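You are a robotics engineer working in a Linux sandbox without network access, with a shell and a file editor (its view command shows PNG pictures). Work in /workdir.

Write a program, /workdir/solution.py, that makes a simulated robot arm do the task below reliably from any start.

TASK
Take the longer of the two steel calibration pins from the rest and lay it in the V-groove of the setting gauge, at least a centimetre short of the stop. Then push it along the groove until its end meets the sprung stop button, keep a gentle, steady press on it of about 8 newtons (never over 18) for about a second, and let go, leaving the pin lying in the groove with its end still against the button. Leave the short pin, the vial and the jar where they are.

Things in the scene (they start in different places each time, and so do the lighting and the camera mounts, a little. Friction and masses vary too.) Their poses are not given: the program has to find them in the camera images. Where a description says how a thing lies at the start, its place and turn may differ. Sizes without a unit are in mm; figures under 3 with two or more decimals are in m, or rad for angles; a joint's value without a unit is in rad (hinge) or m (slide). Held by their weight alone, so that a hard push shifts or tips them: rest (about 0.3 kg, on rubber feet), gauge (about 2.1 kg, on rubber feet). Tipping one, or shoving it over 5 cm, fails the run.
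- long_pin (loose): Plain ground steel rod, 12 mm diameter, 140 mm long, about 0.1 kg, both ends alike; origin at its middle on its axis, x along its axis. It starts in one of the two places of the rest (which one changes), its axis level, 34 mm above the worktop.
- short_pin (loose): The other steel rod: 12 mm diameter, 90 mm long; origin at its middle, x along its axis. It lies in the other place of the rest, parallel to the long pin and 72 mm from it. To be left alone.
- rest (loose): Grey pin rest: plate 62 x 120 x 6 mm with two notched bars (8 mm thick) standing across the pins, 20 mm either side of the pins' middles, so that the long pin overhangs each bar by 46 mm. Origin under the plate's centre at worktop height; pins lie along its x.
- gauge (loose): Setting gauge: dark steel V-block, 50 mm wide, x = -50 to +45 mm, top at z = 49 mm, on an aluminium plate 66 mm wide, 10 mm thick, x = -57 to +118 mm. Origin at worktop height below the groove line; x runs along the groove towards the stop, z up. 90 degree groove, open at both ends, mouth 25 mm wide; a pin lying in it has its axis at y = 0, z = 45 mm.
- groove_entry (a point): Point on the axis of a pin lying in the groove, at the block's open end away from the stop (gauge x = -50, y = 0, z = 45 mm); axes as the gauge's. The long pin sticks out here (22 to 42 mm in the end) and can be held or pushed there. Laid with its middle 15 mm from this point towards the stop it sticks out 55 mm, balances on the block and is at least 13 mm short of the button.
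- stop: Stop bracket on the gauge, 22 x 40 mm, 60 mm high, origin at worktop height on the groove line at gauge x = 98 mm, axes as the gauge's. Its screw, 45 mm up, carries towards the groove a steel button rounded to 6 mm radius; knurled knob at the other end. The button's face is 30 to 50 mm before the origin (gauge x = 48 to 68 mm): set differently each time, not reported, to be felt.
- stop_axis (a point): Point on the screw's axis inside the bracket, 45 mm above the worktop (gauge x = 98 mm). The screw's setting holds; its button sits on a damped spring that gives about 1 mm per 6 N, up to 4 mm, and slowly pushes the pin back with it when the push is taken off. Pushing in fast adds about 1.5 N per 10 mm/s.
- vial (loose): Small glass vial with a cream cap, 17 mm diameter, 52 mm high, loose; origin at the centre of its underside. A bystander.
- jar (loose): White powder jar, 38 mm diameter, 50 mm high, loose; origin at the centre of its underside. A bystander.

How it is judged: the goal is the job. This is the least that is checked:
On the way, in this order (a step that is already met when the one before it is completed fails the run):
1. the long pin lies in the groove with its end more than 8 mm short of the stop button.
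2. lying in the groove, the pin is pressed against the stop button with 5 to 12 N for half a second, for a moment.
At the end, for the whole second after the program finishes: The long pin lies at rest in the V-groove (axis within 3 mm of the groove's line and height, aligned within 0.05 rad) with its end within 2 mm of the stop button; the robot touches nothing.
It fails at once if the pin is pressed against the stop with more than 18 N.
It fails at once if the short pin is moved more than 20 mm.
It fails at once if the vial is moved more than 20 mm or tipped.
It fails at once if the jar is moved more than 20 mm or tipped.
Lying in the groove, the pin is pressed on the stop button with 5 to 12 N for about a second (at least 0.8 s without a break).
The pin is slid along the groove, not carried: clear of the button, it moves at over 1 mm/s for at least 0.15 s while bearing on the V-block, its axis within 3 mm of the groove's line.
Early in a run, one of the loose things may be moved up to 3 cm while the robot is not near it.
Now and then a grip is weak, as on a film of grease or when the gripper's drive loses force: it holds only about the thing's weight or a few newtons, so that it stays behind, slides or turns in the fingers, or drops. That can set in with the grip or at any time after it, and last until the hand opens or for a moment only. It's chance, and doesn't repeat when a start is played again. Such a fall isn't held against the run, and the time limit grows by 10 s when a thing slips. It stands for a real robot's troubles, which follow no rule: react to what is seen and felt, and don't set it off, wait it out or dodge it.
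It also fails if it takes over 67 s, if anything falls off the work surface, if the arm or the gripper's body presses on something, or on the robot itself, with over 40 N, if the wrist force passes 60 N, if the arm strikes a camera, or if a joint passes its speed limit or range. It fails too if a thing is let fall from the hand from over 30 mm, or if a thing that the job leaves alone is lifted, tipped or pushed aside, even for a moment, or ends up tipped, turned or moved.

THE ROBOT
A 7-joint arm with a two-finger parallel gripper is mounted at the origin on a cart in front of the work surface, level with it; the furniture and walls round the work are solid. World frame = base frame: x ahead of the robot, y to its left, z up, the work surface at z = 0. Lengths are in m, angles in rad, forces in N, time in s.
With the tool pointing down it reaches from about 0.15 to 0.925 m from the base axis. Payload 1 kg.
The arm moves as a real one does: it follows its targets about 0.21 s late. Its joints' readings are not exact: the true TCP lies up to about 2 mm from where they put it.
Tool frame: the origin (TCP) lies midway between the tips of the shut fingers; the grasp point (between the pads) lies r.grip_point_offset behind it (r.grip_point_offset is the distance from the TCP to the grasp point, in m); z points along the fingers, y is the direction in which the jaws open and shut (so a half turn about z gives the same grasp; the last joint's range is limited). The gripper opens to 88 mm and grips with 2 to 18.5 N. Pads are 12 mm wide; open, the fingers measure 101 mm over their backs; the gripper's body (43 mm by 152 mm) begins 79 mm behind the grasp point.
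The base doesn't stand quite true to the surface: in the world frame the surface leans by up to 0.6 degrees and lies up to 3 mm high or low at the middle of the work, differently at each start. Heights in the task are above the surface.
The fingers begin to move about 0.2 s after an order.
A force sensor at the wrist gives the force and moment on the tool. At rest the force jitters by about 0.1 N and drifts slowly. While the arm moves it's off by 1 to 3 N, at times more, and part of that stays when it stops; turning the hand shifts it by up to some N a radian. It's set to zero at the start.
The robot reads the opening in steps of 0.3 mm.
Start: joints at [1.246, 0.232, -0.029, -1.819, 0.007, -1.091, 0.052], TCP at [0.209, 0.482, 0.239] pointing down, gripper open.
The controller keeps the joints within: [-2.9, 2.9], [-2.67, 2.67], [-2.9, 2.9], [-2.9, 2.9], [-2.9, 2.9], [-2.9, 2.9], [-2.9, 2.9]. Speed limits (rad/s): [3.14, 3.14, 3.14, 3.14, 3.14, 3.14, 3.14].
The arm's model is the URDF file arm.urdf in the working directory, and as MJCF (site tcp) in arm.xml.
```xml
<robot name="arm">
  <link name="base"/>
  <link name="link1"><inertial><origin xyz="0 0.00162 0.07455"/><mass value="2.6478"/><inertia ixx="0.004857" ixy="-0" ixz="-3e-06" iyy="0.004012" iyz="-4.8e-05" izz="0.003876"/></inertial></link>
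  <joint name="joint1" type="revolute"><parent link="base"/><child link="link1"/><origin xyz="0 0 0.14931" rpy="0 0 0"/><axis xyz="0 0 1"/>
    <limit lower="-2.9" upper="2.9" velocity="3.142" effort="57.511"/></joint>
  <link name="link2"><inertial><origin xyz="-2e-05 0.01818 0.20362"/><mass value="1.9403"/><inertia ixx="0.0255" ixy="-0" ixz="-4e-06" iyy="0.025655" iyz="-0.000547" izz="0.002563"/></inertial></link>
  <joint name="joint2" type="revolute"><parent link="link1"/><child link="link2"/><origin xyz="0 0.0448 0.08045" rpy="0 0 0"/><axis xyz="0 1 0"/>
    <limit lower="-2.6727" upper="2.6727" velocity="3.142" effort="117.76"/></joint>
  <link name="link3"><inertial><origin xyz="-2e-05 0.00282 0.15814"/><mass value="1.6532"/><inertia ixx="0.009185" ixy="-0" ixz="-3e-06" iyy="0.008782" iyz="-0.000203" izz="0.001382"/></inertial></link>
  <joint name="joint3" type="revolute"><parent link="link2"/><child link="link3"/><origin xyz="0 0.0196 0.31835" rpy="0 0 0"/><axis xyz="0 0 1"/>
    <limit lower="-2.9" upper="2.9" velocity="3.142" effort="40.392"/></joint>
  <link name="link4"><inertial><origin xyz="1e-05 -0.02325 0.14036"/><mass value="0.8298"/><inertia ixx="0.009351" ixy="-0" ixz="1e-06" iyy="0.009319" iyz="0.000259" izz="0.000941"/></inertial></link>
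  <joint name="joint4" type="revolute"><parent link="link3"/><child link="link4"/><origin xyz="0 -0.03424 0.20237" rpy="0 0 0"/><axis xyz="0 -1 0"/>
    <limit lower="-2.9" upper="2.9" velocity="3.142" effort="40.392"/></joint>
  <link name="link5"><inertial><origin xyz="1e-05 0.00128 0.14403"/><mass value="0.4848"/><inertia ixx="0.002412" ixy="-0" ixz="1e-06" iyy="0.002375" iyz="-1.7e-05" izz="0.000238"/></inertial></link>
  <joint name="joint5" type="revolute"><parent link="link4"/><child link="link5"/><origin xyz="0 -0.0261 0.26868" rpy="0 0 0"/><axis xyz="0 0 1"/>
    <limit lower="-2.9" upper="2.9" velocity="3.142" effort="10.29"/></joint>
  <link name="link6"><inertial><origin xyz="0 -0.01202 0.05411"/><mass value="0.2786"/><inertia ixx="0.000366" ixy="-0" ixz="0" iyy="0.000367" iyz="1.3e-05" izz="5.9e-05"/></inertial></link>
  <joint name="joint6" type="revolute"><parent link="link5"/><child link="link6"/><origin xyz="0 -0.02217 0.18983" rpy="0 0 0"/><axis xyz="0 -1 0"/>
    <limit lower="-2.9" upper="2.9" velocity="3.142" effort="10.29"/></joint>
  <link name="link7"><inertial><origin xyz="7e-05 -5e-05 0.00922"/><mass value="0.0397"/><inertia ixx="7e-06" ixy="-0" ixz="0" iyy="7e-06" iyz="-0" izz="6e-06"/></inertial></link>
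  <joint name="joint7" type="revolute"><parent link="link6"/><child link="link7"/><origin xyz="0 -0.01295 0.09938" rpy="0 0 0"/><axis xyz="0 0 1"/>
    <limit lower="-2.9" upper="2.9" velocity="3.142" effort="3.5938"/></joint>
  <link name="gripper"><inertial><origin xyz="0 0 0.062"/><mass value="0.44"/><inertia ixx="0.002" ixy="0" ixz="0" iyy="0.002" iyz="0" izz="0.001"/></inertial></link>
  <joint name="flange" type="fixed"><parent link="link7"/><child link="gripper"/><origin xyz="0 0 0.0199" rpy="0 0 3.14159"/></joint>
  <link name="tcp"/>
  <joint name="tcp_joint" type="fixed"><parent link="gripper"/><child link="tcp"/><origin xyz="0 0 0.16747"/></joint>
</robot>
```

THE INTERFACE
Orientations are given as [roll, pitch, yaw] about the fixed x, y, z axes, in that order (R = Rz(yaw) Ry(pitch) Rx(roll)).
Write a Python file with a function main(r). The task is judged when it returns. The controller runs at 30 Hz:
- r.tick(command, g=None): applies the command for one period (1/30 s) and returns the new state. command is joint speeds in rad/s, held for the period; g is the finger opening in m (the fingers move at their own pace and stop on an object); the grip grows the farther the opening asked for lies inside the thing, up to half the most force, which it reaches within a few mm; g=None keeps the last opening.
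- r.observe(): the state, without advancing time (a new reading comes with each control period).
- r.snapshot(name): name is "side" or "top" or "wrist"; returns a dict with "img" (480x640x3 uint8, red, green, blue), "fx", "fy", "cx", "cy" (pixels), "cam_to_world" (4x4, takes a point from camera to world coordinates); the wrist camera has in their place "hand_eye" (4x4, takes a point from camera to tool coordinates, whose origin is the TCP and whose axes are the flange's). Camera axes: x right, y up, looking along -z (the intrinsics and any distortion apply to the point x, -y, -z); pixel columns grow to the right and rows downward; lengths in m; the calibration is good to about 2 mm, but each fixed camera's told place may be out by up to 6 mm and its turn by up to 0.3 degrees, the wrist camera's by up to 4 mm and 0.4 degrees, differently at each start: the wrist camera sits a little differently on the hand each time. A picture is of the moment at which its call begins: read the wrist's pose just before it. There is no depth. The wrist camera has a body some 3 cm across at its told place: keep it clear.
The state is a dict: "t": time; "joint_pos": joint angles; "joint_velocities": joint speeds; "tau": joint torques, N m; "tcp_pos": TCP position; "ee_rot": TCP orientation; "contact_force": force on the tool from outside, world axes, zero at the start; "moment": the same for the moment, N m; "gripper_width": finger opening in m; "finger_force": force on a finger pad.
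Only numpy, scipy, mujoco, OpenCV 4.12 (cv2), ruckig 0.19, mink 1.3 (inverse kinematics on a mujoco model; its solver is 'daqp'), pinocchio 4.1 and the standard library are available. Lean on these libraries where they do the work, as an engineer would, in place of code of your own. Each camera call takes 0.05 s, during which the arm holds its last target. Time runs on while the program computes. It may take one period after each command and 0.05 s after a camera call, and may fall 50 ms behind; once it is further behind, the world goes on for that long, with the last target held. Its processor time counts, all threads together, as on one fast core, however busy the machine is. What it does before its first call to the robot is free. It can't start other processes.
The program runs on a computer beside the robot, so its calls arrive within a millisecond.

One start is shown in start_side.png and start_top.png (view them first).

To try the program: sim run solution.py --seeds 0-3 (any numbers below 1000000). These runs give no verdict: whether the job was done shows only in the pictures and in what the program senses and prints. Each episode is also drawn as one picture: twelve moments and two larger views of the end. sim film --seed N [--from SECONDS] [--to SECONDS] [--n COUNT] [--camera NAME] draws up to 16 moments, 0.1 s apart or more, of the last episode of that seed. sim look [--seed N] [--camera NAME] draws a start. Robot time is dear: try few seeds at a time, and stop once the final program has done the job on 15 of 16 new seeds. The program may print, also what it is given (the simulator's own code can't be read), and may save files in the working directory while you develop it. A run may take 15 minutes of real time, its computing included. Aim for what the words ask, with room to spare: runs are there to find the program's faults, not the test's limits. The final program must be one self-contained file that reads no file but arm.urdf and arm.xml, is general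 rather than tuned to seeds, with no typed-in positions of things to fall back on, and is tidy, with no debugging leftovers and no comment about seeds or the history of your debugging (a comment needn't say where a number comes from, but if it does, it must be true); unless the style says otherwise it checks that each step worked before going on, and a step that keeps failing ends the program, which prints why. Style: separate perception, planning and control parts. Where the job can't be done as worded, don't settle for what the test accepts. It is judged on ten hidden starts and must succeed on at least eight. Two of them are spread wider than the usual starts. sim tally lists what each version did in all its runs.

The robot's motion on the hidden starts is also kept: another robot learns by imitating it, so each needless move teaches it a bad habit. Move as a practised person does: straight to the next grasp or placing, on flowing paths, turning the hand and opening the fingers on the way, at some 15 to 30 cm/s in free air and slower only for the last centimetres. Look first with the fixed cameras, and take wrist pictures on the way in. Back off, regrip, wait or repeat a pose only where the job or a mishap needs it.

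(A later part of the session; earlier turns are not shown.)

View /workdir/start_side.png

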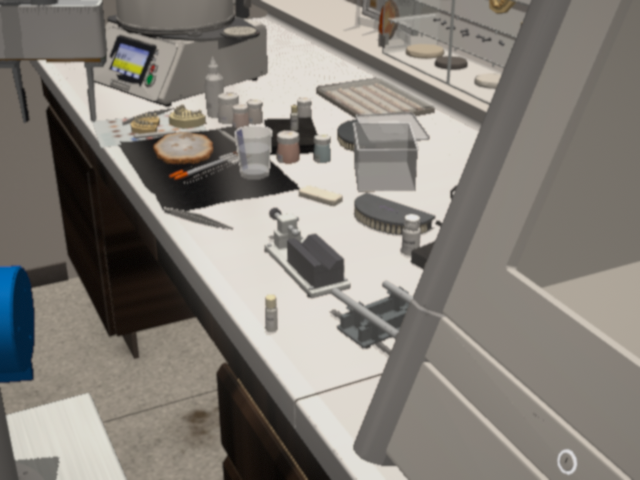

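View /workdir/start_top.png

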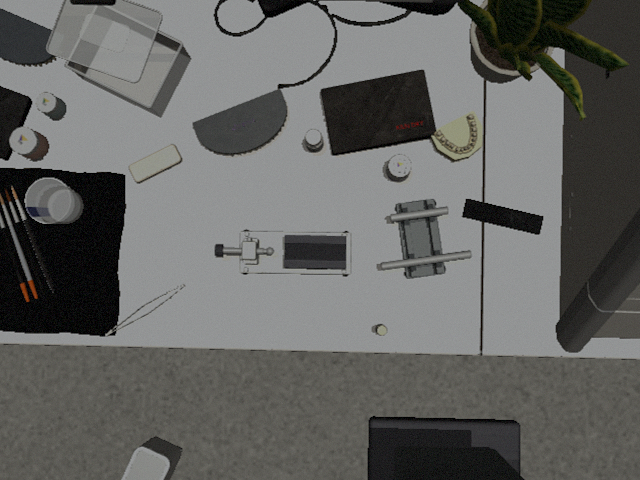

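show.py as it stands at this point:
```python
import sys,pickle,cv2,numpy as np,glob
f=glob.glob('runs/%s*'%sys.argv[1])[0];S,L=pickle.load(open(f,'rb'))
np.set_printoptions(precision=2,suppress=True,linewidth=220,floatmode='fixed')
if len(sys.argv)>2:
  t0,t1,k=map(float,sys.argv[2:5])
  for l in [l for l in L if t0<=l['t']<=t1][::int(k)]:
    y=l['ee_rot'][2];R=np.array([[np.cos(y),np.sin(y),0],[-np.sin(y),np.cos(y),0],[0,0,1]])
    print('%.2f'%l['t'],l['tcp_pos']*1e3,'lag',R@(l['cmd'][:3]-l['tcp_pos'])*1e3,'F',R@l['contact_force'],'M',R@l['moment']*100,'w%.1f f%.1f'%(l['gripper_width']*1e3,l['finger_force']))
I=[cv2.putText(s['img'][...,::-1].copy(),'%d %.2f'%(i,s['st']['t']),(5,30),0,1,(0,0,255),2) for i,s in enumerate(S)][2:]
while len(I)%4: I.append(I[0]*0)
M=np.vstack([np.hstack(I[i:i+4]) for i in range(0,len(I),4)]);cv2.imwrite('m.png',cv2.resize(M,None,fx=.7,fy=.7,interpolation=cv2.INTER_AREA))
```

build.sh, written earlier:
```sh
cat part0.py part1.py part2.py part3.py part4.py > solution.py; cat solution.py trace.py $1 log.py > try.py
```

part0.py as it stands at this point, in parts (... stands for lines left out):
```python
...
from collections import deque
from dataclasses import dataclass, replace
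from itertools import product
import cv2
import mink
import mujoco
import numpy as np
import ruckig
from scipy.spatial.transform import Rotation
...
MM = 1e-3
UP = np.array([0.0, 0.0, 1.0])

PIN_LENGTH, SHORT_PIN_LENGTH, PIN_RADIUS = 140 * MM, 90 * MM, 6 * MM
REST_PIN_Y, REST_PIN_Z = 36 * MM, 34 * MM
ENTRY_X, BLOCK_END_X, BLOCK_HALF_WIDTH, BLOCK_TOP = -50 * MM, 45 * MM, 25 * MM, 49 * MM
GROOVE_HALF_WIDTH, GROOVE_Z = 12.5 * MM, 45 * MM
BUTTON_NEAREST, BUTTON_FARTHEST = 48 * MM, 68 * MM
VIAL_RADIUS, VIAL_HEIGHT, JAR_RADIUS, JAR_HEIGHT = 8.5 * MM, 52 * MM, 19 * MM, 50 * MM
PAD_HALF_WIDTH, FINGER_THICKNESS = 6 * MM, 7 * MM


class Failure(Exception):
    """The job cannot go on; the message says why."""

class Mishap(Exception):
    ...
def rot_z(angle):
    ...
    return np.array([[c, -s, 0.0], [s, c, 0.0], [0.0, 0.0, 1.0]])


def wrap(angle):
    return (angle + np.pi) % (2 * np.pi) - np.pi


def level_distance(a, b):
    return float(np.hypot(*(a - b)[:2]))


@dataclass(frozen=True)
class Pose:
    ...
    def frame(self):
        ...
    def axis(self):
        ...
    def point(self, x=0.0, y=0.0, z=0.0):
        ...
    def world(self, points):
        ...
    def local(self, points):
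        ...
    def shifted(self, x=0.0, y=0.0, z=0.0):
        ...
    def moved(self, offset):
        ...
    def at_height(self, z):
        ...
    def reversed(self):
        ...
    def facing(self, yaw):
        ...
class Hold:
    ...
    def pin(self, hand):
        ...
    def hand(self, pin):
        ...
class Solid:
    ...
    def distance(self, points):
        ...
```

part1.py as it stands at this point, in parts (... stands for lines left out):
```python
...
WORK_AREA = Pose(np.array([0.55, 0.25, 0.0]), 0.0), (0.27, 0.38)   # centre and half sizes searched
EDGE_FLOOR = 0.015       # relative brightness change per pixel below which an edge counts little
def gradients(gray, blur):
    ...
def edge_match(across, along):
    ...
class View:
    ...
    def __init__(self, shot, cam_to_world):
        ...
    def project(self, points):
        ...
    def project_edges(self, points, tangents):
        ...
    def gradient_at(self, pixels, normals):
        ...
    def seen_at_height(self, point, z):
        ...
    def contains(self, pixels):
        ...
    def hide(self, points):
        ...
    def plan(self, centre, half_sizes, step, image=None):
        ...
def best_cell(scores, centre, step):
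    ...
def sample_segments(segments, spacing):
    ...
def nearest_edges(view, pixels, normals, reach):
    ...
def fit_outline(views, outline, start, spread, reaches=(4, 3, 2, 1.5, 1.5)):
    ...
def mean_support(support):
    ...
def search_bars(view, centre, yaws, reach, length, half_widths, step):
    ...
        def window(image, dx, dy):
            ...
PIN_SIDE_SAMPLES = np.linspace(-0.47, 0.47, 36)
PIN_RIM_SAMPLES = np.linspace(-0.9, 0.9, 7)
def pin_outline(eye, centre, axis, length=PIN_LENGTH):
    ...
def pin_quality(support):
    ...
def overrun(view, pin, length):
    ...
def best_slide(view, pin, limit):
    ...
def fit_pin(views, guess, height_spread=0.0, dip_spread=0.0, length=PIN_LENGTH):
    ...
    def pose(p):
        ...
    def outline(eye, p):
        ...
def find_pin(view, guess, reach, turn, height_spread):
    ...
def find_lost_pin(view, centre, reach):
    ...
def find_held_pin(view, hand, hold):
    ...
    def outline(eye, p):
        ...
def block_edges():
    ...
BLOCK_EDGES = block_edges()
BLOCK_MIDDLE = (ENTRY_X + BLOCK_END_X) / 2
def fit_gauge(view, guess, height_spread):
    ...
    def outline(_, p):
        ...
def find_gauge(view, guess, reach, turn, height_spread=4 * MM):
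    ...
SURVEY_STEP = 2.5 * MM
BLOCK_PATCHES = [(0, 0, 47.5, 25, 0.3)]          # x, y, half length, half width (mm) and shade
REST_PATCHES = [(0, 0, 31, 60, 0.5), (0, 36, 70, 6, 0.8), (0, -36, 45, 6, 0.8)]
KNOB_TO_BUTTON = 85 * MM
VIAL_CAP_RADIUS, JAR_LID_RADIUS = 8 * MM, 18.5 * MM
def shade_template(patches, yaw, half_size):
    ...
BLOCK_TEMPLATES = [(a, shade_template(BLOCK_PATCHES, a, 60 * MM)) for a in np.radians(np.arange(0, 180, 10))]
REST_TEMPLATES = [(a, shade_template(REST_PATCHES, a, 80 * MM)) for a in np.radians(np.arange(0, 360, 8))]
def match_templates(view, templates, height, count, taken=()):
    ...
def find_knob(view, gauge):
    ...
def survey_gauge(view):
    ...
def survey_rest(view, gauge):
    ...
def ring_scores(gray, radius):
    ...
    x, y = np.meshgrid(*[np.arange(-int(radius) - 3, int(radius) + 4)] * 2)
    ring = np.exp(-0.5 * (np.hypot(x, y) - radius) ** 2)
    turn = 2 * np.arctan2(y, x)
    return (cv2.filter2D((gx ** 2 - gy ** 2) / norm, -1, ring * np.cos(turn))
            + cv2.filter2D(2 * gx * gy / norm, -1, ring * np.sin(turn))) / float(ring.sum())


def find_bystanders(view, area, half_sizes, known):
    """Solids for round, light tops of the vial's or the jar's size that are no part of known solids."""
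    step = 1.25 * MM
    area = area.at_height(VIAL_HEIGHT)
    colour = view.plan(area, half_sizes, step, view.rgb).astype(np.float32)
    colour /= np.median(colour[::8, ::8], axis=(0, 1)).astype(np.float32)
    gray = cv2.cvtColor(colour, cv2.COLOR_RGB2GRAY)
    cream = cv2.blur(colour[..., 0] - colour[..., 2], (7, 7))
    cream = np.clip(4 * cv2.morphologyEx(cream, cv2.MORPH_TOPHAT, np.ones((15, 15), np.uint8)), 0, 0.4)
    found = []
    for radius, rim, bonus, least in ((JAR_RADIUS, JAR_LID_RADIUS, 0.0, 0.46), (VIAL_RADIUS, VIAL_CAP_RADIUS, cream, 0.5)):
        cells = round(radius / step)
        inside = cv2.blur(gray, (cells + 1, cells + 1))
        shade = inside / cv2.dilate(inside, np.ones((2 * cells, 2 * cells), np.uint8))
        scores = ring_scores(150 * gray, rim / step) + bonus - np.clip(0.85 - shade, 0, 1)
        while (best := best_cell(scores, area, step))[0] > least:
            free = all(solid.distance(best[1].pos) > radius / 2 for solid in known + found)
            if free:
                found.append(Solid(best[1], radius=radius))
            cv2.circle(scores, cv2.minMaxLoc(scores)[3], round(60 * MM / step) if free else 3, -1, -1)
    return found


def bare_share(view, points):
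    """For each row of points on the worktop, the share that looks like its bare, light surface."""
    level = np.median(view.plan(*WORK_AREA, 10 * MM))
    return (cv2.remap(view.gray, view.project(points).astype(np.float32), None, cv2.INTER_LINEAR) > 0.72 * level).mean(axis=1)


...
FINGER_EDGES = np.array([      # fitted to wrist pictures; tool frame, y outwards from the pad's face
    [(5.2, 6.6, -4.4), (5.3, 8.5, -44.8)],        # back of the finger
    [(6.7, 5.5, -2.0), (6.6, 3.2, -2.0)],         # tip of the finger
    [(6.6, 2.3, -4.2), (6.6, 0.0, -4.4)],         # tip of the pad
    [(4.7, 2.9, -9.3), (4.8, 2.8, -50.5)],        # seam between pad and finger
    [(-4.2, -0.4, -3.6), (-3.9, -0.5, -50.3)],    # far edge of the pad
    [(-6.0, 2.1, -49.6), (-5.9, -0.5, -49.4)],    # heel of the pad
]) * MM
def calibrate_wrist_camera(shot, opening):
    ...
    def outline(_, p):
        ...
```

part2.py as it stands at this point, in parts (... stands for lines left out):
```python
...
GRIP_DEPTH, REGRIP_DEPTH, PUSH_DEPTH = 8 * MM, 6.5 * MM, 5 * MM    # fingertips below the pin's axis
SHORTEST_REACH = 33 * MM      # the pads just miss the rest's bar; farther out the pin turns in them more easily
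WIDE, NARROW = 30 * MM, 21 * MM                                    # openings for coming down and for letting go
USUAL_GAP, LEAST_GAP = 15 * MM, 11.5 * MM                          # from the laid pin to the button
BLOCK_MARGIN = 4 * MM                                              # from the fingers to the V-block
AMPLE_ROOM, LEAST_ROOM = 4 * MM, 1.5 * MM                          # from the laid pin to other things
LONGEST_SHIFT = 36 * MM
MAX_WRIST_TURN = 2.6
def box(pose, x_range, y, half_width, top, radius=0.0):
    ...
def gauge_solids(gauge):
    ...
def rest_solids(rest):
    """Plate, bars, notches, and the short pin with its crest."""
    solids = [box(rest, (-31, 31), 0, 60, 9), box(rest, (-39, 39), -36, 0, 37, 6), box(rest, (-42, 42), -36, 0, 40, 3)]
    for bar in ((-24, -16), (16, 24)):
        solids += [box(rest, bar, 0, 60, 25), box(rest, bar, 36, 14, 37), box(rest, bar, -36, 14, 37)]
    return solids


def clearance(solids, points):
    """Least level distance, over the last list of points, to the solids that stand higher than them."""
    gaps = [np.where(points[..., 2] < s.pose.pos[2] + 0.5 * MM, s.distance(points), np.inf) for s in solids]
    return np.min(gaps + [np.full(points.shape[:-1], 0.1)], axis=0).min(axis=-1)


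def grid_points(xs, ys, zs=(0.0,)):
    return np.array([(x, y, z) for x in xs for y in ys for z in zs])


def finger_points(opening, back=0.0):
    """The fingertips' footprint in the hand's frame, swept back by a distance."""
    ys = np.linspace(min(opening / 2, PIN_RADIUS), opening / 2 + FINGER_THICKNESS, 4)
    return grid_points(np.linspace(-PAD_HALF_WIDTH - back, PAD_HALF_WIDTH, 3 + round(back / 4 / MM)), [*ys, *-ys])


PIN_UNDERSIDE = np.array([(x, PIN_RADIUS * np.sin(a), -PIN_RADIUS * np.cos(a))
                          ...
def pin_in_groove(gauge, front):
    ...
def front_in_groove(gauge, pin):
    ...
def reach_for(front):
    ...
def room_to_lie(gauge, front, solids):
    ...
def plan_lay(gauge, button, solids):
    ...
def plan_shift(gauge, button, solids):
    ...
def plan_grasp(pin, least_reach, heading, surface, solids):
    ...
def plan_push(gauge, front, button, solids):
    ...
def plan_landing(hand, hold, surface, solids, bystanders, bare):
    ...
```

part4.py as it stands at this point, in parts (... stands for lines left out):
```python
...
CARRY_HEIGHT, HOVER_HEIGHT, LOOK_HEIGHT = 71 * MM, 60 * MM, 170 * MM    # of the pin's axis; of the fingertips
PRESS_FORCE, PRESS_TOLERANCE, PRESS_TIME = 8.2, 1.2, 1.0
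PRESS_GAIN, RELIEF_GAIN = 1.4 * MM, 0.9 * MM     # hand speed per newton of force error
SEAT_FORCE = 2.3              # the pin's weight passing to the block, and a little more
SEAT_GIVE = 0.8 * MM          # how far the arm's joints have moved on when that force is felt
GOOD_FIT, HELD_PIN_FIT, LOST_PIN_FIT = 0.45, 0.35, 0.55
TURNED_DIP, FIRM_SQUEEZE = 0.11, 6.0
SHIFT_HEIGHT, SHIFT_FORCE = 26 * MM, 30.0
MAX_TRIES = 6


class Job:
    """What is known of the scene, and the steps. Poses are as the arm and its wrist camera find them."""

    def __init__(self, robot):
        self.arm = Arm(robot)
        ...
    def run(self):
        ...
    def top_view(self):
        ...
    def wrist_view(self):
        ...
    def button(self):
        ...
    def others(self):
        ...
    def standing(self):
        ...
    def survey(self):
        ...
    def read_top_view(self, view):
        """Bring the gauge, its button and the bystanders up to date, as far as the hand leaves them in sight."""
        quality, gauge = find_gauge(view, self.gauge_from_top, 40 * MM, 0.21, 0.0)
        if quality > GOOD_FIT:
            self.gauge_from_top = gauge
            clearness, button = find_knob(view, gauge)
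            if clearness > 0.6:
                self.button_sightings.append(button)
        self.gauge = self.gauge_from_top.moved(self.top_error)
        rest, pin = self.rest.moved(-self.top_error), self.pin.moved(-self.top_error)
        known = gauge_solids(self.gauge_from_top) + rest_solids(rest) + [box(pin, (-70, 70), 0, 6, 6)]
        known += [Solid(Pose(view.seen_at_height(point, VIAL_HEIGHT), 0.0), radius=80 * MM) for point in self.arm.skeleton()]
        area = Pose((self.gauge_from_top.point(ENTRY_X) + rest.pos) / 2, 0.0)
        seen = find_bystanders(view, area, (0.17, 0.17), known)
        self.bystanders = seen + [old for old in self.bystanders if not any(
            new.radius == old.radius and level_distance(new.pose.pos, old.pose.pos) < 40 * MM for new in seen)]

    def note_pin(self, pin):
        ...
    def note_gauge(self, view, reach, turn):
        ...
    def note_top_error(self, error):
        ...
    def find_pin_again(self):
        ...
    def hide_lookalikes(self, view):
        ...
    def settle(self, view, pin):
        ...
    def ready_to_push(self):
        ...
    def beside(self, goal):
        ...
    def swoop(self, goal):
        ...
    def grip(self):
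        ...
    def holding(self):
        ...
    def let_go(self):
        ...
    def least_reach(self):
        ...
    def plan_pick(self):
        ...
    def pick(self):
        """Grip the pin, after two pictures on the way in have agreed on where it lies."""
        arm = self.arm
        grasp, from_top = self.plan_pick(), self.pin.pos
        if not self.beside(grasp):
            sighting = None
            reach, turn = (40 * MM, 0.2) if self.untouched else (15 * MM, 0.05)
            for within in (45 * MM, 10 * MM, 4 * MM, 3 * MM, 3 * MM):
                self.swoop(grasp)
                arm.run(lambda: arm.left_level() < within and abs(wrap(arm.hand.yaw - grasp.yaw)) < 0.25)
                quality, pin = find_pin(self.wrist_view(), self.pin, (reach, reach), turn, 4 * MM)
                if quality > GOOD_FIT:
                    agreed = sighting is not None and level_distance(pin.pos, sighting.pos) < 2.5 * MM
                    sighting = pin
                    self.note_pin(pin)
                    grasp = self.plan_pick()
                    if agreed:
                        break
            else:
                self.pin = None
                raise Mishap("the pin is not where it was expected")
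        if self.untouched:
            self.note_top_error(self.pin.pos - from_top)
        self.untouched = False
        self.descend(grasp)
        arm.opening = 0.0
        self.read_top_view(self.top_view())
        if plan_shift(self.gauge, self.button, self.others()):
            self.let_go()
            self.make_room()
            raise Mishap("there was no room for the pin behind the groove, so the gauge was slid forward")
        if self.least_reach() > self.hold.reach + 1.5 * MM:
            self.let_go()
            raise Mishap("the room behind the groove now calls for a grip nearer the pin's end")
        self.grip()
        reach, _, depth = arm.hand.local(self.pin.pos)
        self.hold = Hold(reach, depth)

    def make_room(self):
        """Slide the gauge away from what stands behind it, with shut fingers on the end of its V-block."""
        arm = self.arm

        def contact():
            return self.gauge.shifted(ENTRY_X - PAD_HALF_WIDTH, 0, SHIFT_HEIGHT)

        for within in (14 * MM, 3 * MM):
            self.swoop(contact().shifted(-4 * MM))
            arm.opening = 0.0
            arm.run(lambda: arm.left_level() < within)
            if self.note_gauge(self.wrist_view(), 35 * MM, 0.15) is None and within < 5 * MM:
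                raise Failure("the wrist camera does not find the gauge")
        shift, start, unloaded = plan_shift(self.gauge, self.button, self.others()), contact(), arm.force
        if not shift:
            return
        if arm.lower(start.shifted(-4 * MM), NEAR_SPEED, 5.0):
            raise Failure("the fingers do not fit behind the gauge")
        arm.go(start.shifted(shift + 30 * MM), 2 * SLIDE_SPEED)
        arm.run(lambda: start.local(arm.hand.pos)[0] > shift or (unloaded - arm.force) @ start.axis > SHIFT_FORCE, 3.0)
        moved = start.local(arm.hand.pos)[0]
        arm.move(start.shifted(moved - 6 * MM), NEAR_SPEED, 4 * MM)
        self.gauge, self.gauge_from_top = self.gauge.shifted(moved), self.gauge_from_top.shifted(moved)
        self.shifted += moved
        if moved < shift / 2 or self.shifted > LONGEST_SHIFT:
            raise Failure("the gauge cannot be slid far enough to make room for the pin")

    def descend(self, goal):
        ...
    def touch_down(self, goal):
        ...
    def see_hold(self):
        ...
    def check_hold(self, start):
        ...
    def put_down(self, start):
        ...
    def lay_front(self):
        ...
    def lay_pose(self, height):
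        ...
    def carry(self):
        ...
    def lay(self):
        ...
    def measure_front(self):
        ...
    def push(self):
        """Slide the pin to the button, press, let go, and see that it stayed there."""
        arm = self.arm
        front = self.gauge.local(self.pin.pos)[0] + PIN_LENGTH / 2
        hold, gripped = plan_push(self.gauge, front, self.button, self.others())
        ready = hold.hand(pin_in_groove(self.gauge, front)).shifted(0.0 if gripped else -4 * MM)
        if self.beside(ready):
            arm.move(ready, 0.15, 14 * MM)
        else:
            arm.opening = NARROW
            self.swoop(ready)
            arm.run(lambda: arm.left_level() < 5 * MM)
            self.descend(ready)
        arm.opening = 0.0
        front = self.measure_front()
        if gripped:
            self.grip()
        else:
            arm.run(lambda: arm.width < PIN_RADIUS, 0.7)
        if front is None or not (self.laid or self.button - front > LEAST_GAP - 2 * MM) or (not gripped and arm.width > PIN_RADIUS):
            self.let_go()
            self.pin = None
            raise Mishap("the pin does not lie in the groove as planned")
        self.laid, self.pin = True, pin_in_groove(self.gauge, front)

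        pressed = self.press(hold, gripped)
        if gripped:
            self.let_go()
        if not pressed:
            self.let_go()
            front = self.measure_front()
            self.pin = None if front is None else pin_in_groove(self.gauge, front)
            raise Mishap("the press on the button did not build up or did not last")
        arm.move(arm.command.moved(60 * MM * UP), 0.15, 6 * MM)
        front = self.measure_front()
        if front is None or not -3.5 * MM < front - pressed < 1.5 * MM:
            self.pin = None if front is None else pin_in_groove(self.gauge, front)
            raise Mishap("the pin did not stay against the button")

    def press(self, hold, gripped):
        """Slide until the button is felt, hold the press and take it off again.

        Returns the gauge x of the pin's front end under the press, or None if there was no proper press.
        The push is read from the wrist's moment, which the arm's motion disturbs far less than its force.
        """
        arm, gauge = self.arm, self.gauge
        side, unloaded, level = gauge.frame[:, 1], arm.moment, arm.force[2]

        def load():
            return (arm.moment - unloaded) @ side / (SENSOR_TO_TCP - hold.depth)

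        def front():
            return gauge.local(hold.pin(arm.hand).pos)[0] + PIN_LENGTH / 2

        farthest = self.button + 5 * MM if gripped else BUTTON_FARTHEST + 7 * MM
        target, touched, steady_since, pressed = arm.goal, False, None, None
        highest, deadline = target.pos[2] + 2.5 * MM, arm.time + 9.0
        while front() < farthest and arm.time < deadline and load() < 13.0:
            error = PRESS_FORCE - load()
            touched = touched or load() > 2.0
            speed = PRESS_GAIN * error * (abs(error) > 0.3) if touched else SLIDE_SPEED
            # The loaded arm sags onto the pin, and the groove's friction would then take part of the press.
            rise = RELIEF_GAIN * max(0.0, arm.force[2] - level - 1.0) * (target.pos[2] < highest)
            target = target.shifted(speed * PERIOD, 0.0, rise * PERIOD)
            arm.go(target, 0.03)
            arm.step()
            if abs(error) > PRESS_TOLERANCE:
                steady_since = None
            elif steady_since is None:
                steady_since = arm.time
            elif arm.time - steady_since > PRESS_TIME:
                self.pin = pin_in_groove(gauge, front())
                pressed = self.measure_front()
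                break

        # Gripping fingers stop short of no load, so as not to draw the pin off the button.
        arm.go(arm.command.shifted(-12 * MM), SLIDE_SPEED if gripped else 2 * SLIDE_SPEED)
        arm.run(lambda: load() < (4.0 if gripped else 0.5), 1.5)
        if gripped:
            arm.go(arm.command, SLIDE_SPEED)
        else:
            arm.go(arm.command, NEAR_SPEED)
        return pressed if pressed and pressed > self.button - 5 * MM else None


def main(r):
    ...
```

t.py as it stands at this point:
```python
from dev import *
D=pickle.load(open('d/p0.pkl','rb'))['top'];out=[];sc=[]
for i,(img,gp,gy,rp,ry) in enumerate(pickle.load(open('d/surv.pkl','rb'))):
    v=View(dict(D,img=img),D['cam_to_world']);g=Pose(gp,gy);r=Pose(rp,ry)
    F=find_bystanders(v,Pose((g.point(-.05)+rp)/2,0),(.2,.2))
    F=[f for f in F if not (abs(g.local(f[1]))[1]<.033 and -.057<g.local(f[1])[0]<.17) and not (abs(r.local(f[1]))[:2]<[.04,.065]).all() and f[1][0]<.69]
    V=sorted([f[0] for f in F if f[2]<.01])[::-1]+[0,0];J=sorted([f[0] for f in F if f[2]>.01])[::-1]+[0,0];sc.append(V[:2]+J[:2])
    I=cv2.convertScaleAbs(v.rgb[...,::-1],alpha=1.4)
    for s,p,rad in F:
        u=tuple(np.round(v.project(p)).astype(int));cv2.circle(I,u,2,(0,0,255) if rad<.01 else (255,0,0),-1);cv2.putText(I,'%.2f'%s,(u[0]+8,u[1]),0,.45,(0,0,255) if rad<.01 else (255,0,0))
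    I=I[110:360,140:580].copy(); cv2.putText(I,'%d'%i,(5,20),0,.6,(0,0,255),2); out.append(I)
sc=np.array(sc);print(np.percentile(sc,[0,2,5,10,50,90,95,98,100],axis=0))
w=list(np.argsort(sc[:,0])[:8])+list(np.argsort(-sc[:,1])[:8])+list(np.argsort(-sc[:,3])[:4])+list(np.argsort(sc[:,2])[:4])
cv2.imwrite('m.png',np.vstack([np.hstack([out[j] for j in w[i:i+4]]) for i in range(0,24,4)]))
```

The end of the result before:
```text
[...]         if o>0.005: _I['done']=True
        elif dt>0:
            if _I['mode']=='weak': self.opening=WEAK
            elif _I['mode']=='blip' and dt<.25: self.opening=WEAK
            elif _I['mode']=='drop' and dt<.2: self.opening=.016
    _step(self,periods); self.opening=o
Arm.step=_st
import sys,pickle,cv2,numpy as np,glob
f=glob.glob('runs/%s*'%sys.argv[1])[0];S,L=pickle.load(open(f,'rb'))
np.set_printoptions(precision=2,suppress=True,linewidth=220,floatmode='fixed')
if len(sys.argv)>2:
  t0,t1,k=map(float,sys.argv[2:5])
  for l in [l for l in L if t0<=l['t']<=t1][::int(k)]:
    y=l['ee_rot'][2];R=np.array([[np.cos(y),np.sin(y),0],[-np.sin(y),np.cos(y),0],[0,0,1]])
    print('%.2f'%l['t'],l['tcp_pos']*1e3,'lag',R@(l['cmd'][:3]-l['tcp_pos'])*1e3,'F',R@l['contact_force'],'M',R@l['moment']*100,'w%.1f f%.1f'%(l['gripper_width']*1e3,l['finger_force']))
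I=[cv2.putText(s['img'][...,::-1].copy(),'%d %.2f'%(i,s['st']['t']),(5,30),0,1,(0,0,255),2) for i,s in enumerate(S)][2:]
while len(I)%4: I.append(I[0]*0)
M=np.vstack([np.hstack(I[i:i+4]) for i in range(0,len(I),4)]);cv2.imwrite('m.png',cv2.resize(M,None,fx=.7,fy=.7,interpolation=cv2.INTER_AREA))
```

```bash
cd /workdir; cat > e.py <<'EOF'
from ed import F
F('part0.py').r("VIAL_RADIUS, VIAL_HEIGHT, JAR_RADIUS, JAR_HEIGHT = 8.5 * MM, 52 * MM, 19 * MM, 50 * MM","VIAL_RADIUS, VIAL_HEIGHT, JAR_RADIUS = 8.5 * MM, 52 * MM, 19 * MM").w()
F('part1.py').r("""    return (cv2.remap(view.gray, view.project(points).astype(np.float32), None, cv2.INTER_LINEAR) > 0.72 * level).mean(axis=1)""",
"""    shades = cv2.remap(view.gray, view.project(points).astype(np.float32), None, cv2.INTER_LINEAR)
    return (shades > 0.72 * level).mean(axis=1)""").w()
F('part2.py').r("box(rest, (-42, 42), -36, 0, 40, 3)]","box(rest, (-44, 44), -36, 0, 40, 1)]").w()
f=F('part4.py')
f.r("""        known += [Solid(Pose(view.seen_at_height(point, VIAL_HEIGHT), 0.0), radius=80 * MM) for point in self.arm.skeleton()]
""","""        for point in self.arm.skeleton():
            known.append(Solid(Pose(view.seen_at_height(point, VIAL_HEIGHT), 0.0), radius=80 * MM))
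""")
f.r("""there was no room for the pin behind the groove, so the gauge was slid forward""","""there seemed to be no room for the pin behind the groove""")
f.r("""        arm.run(lambda: start.local(arm.hand.pos)[0] > shift or (unloaded - arm.force) @ start.axis > SHIFT_FORCE, 3.0)
        moved = start.local(arm.hand.pos)[0]
        arm.move(start.shifted(moved - 6 * MM), NEAR_SPEED, 4 * MM)
""","""        arm.run(lambda: reached() > shift or (unloaded - arm.force) @ start.axis > SHIFT_FORCE, 3.0)
        moved = reached()
        arm.move(start.shifted(moved - 10 * MM), NEAR_SPEED, 4 * MM)
        print(f"{arm.time:.1f} s: slid the gauge about {moved / MM:.0f} mm to make room for the pin")
""")
f.r("""        for within in (14 * MM, 3 * MM):
            self.swoop(contact()""","""        def reached():
            return start.local(arm.hand.pos)[0] + SHIFT_RUN_ON

        for within in (14 * MM, 3 * MM):
            self.swoop(contact()""")
f.r("SHIFT_HEIGHT, SHIFT_FORCE = 26 * MM, 30.0\n","SHIFT_HEIGHT, SHIFT_FORCE = 26 * MM, 30.0\nSHIFT_RUN_ON = 5 * MM         # how far the hand goes on sliding the gauge after it is told to stop\n")
f.between("""        if self.beside(ready):
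            arm.move(ready, 0.15, 14 * MM)""","""        pressed = self.press(hold, gripped)""",
"""        if self.beside(ready):
            arm.move(ready, 0.15, 2.5 * MM if gripped else 14 * MM)
        else:
            arm.opening = NARROW
            self.swoop(ready)
            arm.run(lambda: arm.left_level() < 5 * MM)
            self.descend(ready)
        arm.opening = 0.0
        front = self.measure_front()
        if gripped:
            self.grip()
        else:
            arm.run(lambda: arm.width < PIN_RADIUS, 0.7)
        too_near = front is not None and not self.laid and self.button - front < LEAST_GAP - 2 * MM
        if front is None or too_near or (not gripped and arm.width > PIN_RADIUS):
            self.let_go()
            self.pin = None
            raise Mishap("the pin does not lie in the groove as planned")
        self.laid, self.pin = True, pin_in_groove(self.gauge, front)
        if gripped:
            hold = replace(hold, reach=arm.hand.local(self.pin.pos)[0])

""")
f.r("""        highest, deadline = target.pos[2] + 2.5 * MM, arm.time + 9.0
""","""        lowest, highest, deadline = target.pos[2] - 1.5 * MM, target.pos[2] + 2.5 * MM, arm.time + 9.0
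""")
f.r("""            rise = RELIEF_GAIN * max(0.0, arm.force[2] - level - 1.0) * (target.pos[2] < highest)
""","""            bearing = arm.force[2] - level
            rise = RELIEF_GAIN * max(0.0, bearing - 1.0) * (target.pos[2] < highest)
            if gripped and target.pos[2] > lowest:      # the V-block is to bear the pin, not the fingers
                rise -= 2 * RELIEF_GAIN * max(0.0, 0.3 - bearing)
""")
f.w()
EOF
cat ed.py; python3 e.py; grep -n "pressed = self.press" part4.py; sh build.sh; sim run try.py --seeds 98 | grep -v "calibrate\|survey_\|held_pin"
```

```text
class F:
    def __init__(s,n): s.n=n; s.s=open(n).read()
    def r(s,a,b):
        assert a in s.s,a; s.s=s.s.replace(a,b); return s
    def between(s,a,b,new):
        i=s.s.index(a); j=s.s.index(b,i); s.s=s.s[:i]+new+s.s[j:]; return s
    def w(s): open(s.n,'w').write(s.s)
441:        pressed = self.press(hold, gripped)
undefined set() unused {'__init__', 'main', '_'} long [1079]
seed 98: ran (14.54 s, 0.19 s of it while the program computed)
  peaks (forces smoothed over 0.04 s; joint_speed as a share of its limit): {'wrist_N': 8.15, 'joint_speed': 0.21}
  printed:
      0.12 find_gauge 0.7765 P([471.2 278.3   0. ] 1.447 0.00) [12ms]
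      0.12 find_bystanders S([599.8 189.6] 19) S([456.1 183.4] 8) [31ms]
      button 48.5
      3.09 find_pin 0.7780 P([440.2  70.1  32.9] 1.479 0.00) [36ms]
      3.24 find_pin 0.7474 P([440.5  70.1  33. ] 1.481 0.00) [27ms]
      3.96 find_gauge 0.7365 P([448.7 291.7   0. ] 1.449 0.00) [15ms]
      3.96 find_bystanders S([599.8 189.8] 19) S([449.8 181.1] 8) [35ms]
      3.96 plan_shift 0.0000 [0ms]
      6.14 find_gauge 0.6899 P([447.1 293.7   0.7] 1.440 0.00) [15ms]
      6.29 find_gauge 0.5919 P([446.8 293.5  -0.4] 1.439 0.00) [19ms]
      6.71 find_gauge 0.6368 P([446.7 293.5  -0.3] 1.439 0.00) [8ms]
      7.92 plan_push H(42.5 6.5 0.000) True [0ms]
      8.43 find_gauge 0.5297 P([446.8 293.3  -0.5] 1.438 0.00) [12ms]
      8.43 find_pin 0.7218 P([442.4 260.9  44.5] 1.441 0.00) [23ms]
      8.43 .measure_front 0.0374 [46ms]
      11.41 find_gauge 0.5308 P([446.7 293.4  -0.4] 1.439 0.00) [12ms]
      11.41 find_pin 0.5517 P([444.2 275.3  44.6] 1.445 0.00) [24ms]
      11.41 .measure_front 0.0517 [46ms]
      13.19 find_gauge 0.6655 P([446.5 293.8  -0.5] 1.439 0.00) [12ms]
      13.19 find_pin 0.6266 P([443.9 273.7  44.5] 1.439 0.00) [20ms]
      13.19 .measure_front 0.0497 [40ms]
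    13.2 s: done, the pin lies in the groove against the button
    log runs/026_869.pkl
seed 98 drawn, picture: /workdir/pics/film_30_98.png
1 run
```

```bash
cd /workdir; python3 show.py 026 7 13.2 3
```

View /workdir/pics/film_30_98.png

```text
7.03 [438.43 228.17  43.06] lag [-0.19  0.35 -3.23] F [-0.28  0.92 -1.27] M [-0.72  4.11  0.49] w11.6 f9.3
7.12 [438.41 228.10  41.66] lag [-0.12  0.34 -2.17] F [-0.09  0.93 -0.97] M [0.83 4.16 0.79] w11.6 f9.3
7.22 [438.37 228.09  40.73] lag [-0.11  0.30 -2.25] F [-0.08  0.76 -0.92] M [1.29 3.94 0.29] w11.6 f9.2
7.33 [438.38 228.09  39.87] lag [-0.12  0.31 -2.39] F [-0.37  0.86 -1.05] M [0.81 3.16 1.12] w11.6 f9.2
7.42 [438.39 228.10  38.93] lag [-0.12  0.32 -2.44] F [-0.15  1.10 -1.05] M [-0.02  2.69  0.53] w11.6 f9.3
7.53 [438.37 228.09  37.93] lag [-0.11  0.30 -2.45] F [-0.14  1.26 -0.88] M [0.05 2.52 0.94] w11.6 f9.3
7.62 [438.31 228.10  37.00] lag [-0.11  0.24 -2.51] F [-0.55  1.64  1.31] M [8.01 5.02 0.03] w11.6 f9.3
7.72 [438.40 228.06  36.30] lag [-0.08  0.34 -1.45] F [-0.82  2.31  3.14] M [21.60 10.88  2.23] w11.6 f9.3
7.83 [438.42 228.01  35.92] lag [-0.05  0.36  0.85] F [-0.96  2.35  4.08] M [25.06 11.59  1.64] w11.6 f9.3
7.92 [438.58 228.12  35.88] lag [-0.17  0.51  0.88] F [0.05 0.92 0.15] M [-0.85  0.13 -0.27] w17.3 f0.0
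8.03 [438.23 228.00  35.86] lag [-1.36  0.33  1.34] F [ 0.04  0.98 -0.12] M [-0.36 -0.79  0.26] w20.6 f0.0
8.12 [437.92 227.97  36.02] lag [-6.40 -0.22  1.79] F [-0.08  0.87 -0.15] M [-0.10 -0.27  0.29] w20.9 f0.0
8.22 [437.40 226.52  36.79] lag [-7.68 -0.48  1.62] F [0.26 1.03 0.01] M [ 0.00 -1.00 -0.01] w20.9 f0.0
8.32 [437.01 222.91  37.67] lag [-4.11 -0.37  0.78] F [-0.07  0.63 -0.23] M [ 0.19  1.01 -0.88] w20.9 f0.0
8.43 [436.93 220.59  38.31] lag [-1.80 -0.14  0.14] F [-0.15  0.88 -0.03] M [-0.17  0.10 -0.25] w20.9 f0.0
8.57 [436.93 219.41  38.67] lag [-0.63  0.01 -0.22] F [ 0.00  1.01 -0.00] M [ 1.13  0.74 -0.25] w20.9 f0.0
8.68 [436.92 219.13  38.72] lag [-0.35  0.04 -0.27] F [-0.08  1.10 -0.02] M [-3.81  0.58 -0.09] w12.1 f0.2
8.78 [437.06 219.09  38.77] lag [-0.33  0.18 -0.31] F [ 0.19  0.63 -0.43] M [-4.87 -2.98  0.00] w11.6 f9.2
8.88 [437.06 219.07  38.78] lag [ 0.48  0.20 -0.35] F [ 0.19  0.76 -0.38] M [-3.85 -3.52 -0.32] w11.6 f9.2
8.97 [437.07 219.06  38.78] lag [ 2.01  0.24 -0.40] F [ 0.16  0.69 -0.45] M [-3.01 -3.70  0.29] w11.6 f9.2
9.07 [437.06 219.06  38.78] lag [ 3.41  0.23 -0.46] F [ 0.12  0.69 -0.35] M [-4.72  0.02  0.78] w11.6 f9.2
9.18 [437.00 219.64  38.93] lag [ 4.25  0.10 -0.67] F [-0.16  0.84 -0.35] M [-3.39  3.92  0.73] w11.6 f9.2
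9.28 [437.19 220.98  39.06] lag [ 4.30  0.12 -0.84] F [-0.00  1.16 -0.74] M [0.71 3.13 0.69] w11.6 f9.2
9.38 [437.59 222.49  38.90] lag [ 4.14  0.32 -0.78] F [-0.23  1.32 -0.62] M [3.81 2.72 1.27] w11.6 f9.3
9.47 [437.76 223.82  38.72] lag [ 4.20  0.31 -0.69] F [-0.57  1.44  0.10] M [12.82  7.30  1.45] w11.6 f9.3
9.57 [438.01 225.55  38.64] lag [ 3.85  0.33 -0.66] F [-0.75  1.62  0.78] M [14.12  9.32  1.92] w11.6 f9.3
9.68 [438.25 227.45  38.59] lag [ 3.35  0.32 -0.62] F [-0.87  1.96  1.31] M [15.21 11.39  2.74] w11.6 f9.3
9.78 [438.47 229.07  38.55] lag [ 3.11  0.31 -0.55] F [-0.96  1.93  1.54] M [16.49 13.27  2.17] w11.6 f9.3
9.88 [438.65 230.56  38.53] lag [ 3.01  0.30 -0.45] F [-1.05  2.06  1.69] M [17.17 15.45  1.92] w11.6 f9.3
9.97 [438.81 231.93  38.53] lag [ 3.03  0.28 -0.37] F [-1.67  1.86  2.25] M [16.08 28.95  1.34] w11.6 f9.3
10.07 [438.84 232.32  38.48] lag [ 4.02  0.25 -0.18] F [-3.74  1.94  3.53] M [12.54 64.28  2.10] w11.6 f9.3
10.18 [438.87 232.73  38.45] lag [4.41 0.21 0.12] F [-5.77  1.71  4.29] M [ 10.61 100.97   2.24] w11.6 f9.3
10.28 [438.88 233.06  38.46] lag [4.46 0.17 0.45] F [-6.95  1.10  4.19] M [  3.37 123.53   2.92] w11.6 f9.3
10.38 [438.88 233.25  38.50] lag [4.42 0.14 0.74] F [-7.44  0.77  3.22] M [ -3.92 132.15   3.00] w11.6 f9.3
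10.47 [438.87 233.32  38.57] lag [4.43 0.12 0.92] F [-7.31  0.54  2.09] M [ -8.48 130.27   2.78] w11.6 f9.3
10.57 [438.85 233.39  38.63] lag [4.44 0.10 1.01] F [-7.23  0.17  0.98] M [-13.78 128.31   2.52] w11.6 f9.3
10.68 [438.84 233.43  38.69] lag [4.48 0.07 0.99] F [-7.29  0.03  0.21] M [-16.87 126.92   2.72] w11.6 f9.3
10.78 [438.80 233.45  38.72] lag [4.57 0.04 0.96] F [-7.28 -0.02 -0.03] M [-17.90 127.25   2.50] w11.6 f9.3
10.88 [438.79 233.47  38.75] lag [4.63 0.02 0.93] F [-7.30 -0.04  0.17] M [-17.50 127.82   2.50] w11.6 f9.3
10.97 [438.77 233.48  38.75] lag [4.73 0.01 0.93] F [-7.25  0.14  0.16] M [-16.95 129.64   2.85] w11.6 f9.3
11.07 [438.77 233.49  38.76] lag [4.78 0.00 0.92] F [-7.45 -0.05  0.26] M [-17.15 131.14   2.76] w11.6 f9.3
11.18 [438.77 233.50  38.76] lag [4.84 0.00 0.92] F [-7.62  0.04  0.22] M [-17.08 132.02   2.82] w11.6 f9.3
11.28 [438.77 233.51  38.76] lag [4.88 0.00 0.92] F [-7.59  0.02  0.15] M [-16.88 133.33   2.63] w11.6 f9.3
11.38 [438.77 233.52  38.75] lag [ 4.89 -0.00  0.93] F [-7.63 -0.03  0.29] M [-16.96 134.97   3.21] w11.6 f9.3
11.53 [438.78 233.53  38.75] lag [4.52 0.05 0.93] F [-7.66 -0.09  0.43] M [-16.51 135.72   2.43] w11.6 f9.3
11.62 [438.78 233.53  38.75] lag [3.12 0.03 0.93] F [-7.70  0.00  0.24] M [-17.03 135.06   2.68] w11.6 f9.3
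11.72 [438.77 233.52  38.75] lag [1.73 0.01 0.93] F [-7.61 -0.05  0.28] M [-17.52 135.45   2.06] w11.6 f9.3
11.82 [438.79 233.50  38.74] lag [0.36 0.02 0.94] F [-7.12  0.36  0.28] M [-11.20 124.26   1.97] w11.6 f9.3
11.93 [438.87 233.31  38.60] lag [-0.87  0.11  1.08] F [-5.73  0.68  1.38] M [ -5.46 101.17   1.61] w11.6 f9.3
12.03 [438.85 233.02  38.63] lag [-1.98  0.12  1.05] F [-4.41  0.89  0.56] M [-2.74 78.19  1.76] w11.6 f9.3
12.12 [438.75 232.64  38.80] lag [-2.99  0.06  0.88] F [-3.05  0.92 -0.50] M [-1.74 52.57  1.48] w11.6 f9.3
12.22 [438.80 232.23  39.34] lag [-3.02  0.12  0.34] F [-1.40  1.01 -0.91] M [-0.39 24.40  0.60] w11.6 f9.2
12.32 [438.97 231.89  39.93] lag [-2.30  0.37 -0.25] F [-0.43  1.03 -0.92] M [-0.19  7.39 -0.20] w11.6 f9.2
12.43 [439.18 231.93  40.39] lag [-2.34  0.58 -0.66] F [-0.10  1.01 -0.18] M [-1.08 -0.34 -0.04] w19.1 f0.0
12.53 [438.95 231.49  40.41] lag [-1.87  0.41  2.38] F [-0.25  1.00 -0.19] M [-0.82  0.30  0.08] w20.6 f0.0
12.62 [438.33 231.09  41.36] lag [-1.39 -0.15 11.97] F [ 0.06  1.14 -0.10] M [-0.95 -0.05 -0.26] w20.9 f0.0
12.72 [436.88 229.95  45.85] lag [-0.08 -1.45 22.26] F [-0.04  0.86 -0.73] M [ 0.26 -0.18 -0.06] w20.9 f0.0
12.82 [437.51 229.25  56.10] lag [ 0.54 -0.73 26.97] F [0.47 1.22 0.05] M [-0.16  0.51  0.31] w20.9 f0.0
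12.93 [438.53 229.31  69.49] lag [ 0.35  0.27 25.51] F [ 0.22  1.65 -1.06] M [-0.40  0.25 -0.44] w20.9 f0.0
13.03 [439.08 229.63  82.72] lag [-0.05  0.78 16.75] F [-0.16  0.69  0.18] M [-0.62  0.01  0.05] w20.9 f0.0
13.12 [439.21 229.90  92.20] lag [-0.33  0.88  7.48] F [-0.13  1.18  0.32] M [-0.96  0.37 -0.03] w20.9 f0.0
```

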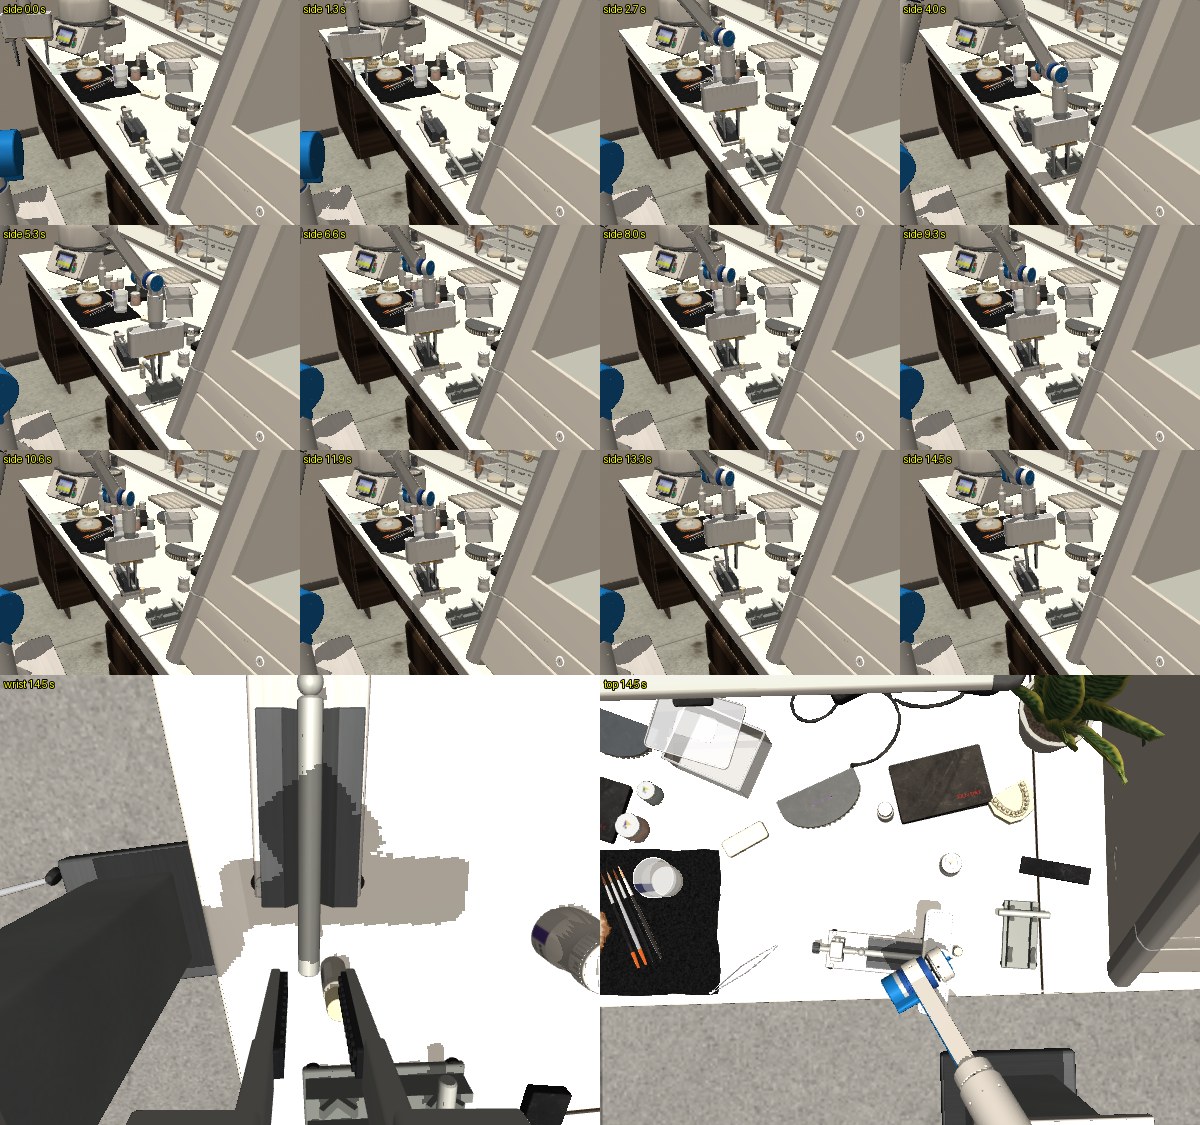

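```bash
cd /workdir; cat > t.py <<'EOF'
import pickle,glob,cv2,numpy as np
S,L=pickle.load(open(glob.glob('runs/026*')[0],'rb'))
T=[s for s in S if 'cam_to_world' in s]
cv2.imwrite('m.png',np.hstack([cv2.resize(s['img'][220:370,300:460,::-1],None,fx=4,fy=4,interpolation=cv2.INTER_CUBIC) for s in T]))
EOF
python3 t.py
```

View /workdir/m.png

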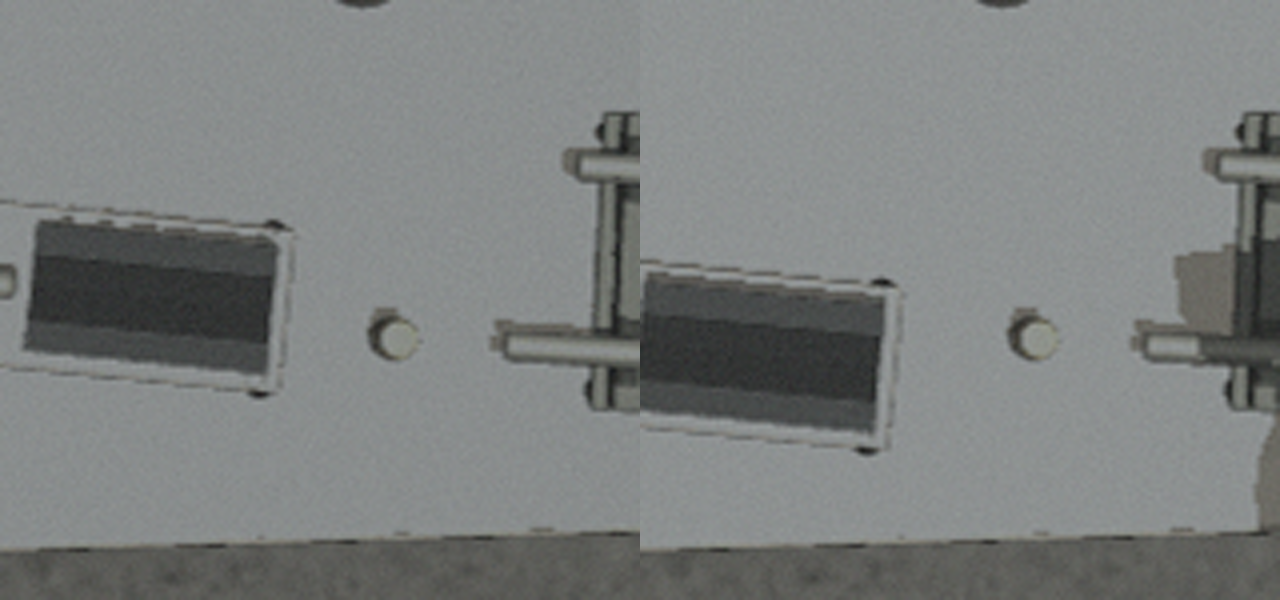

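```bash
cd /workdir; cat dev.py; cat > t.py <<'EOF'
from dev import *
import pickle,glob
S,L=pickle.load(open(glob.glob('runs/026*')[0],'rb'))
T=[s for s in S if 'cam_to_world' in s]
out=[]
for s in T:
    v=View(s,s['cam_to_world'])
    area=Pose(np.array([.453,.183,VIAL_HEIGHT]),0.)
    print([b.pose.pos*1e3 for b in find_bystanders(v,area,(.03,.03),[])])
    out.append(v.plan(area,(.03,.03),.0001,v.rgb)[...,::-1])
cv2.imwrite('m.png',np.hstack(out))
EOF
python3 t.py
```

```text
exec(open('part0.py').read()+open('part1.py').read()+open('part2.py').read())
import pickle,time,glob
np.set_printoptions(precision=2,suppress=True,linewidth=200)
def draw(I,v,pts,c=(0,0,255)):
    for p in v.project(pts): cv2.circle(I,tuple(np.round(p*8).astype(int)),6,c,-1,cv2.LINE_AA,3)
[array([455.5, 183. ,  52. ])]
[array([450.5 , 181.75,  52.  ])]
```

View /workdir/m.png

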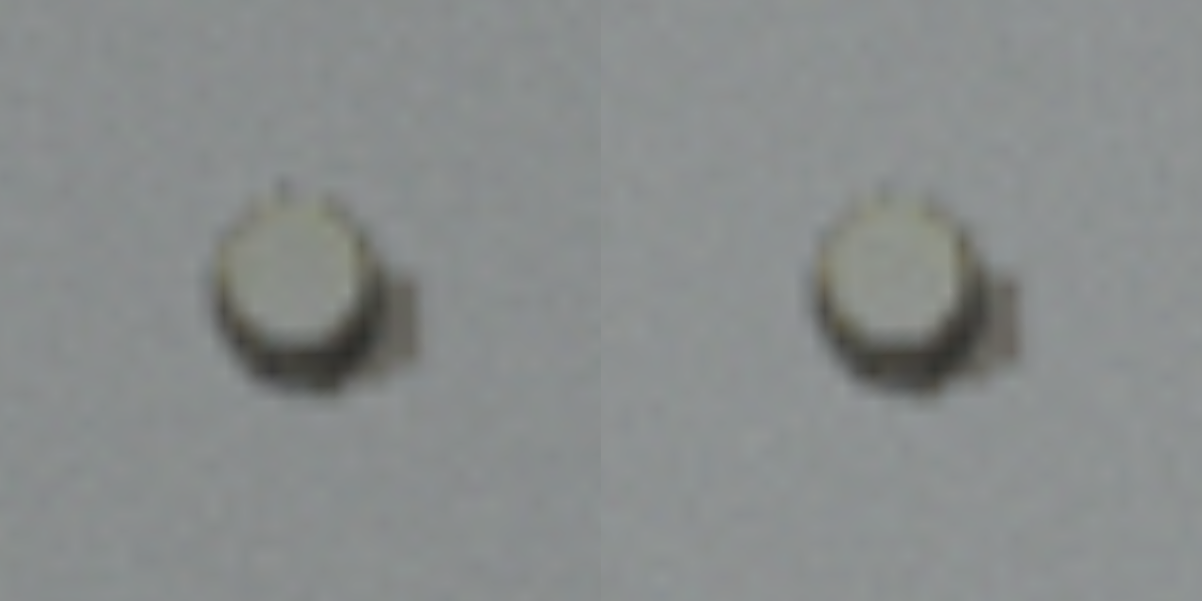

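```bash
cd /workdir; cat > e.py <<'EOF'
from ed import F
f=F('part1.py')
f.r('''def find_bystanders(view''','''def centre_lid(view, guess, rim):
    """Refine the middle of a round lid, which is lighter than the side that shows below it."""
    angles, steps = np.linspace(0, 2 * np.pi, 36, endpoint=False), np.arange(-5, 5.1, 0.5) * MM
    outward = np.column_stack([np.cos(angles), np.sin(angles), np.zeros_like(angles)])
    middles = guess.pos + grid_points(steps, steps)
    pixels, normals = view.project_edges(middles[:, None] + rim * outward, np.cross(UP, outward))
    across, along = view.gradient_at(pixels, normals)
    side_shows = outward @ (view.eye - guess.pos) > 0
    return Pose(middles[(edge_match(across, along) * ~(side_shows & (across < 0))).mean(axis=1).argmax()], 0.0)


def find_bystanders(view''')
f.r("found.append(Solid(best[1], radius=radius))","found.append(Solid(centre_lid(view, best[1], rim), radius=radius))").w()
g='''def grid_points(xs, ys, zs=(0.0,)):
    return np.array([(x, y, z) for x in xs for y in ys for z in zs])


'''
F('part2.py').r(g,'').w()
F('part0.py').r("def level_distance(",g+"def level_distance(").w()
EOF
python3 e.py; python3 t.py; ls; python3 -c "
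import pickle;d=pickle.load(open('d/surv.pkl','rb'));print(type(d),len(d),d[0] if isinstance(d,list) else list(d)[:3])" 2>&1 | tail -3; grep -l "looks/t" *.py
```

```text
[array([454.5, 184. ,  52. ])]
[array([454.5 , 184.25,  52.  ])]
arm.urdf
arm.xml
build.sh
core.py
d
dev.py
e.py
ed.py
exp.py
inj.py
inject.py
lever.py
lint.py
log.py
looks
m.png
m0.png
m1.png
part0.py
part1.py
part2.py
part3.py
part4.py
pics
probe.py
runs
show.py
solution.py
start_side.png
start_top.png
t.py
trace.py
try.py
        [ 96,  92,  83],
        [ 95,  92,  82],
        [ 93,  88,  78]]], shape=(480, 640, 3), dtype=uint8), array([5.01078181e-01, 3.66207858e-01, 3.56721468e-06]), np.float64(1.27665562655465), array([5.06064250e-01, 1.79048076e-01, 2.10084932e-07]), np.float64(2.129297849426017))
```

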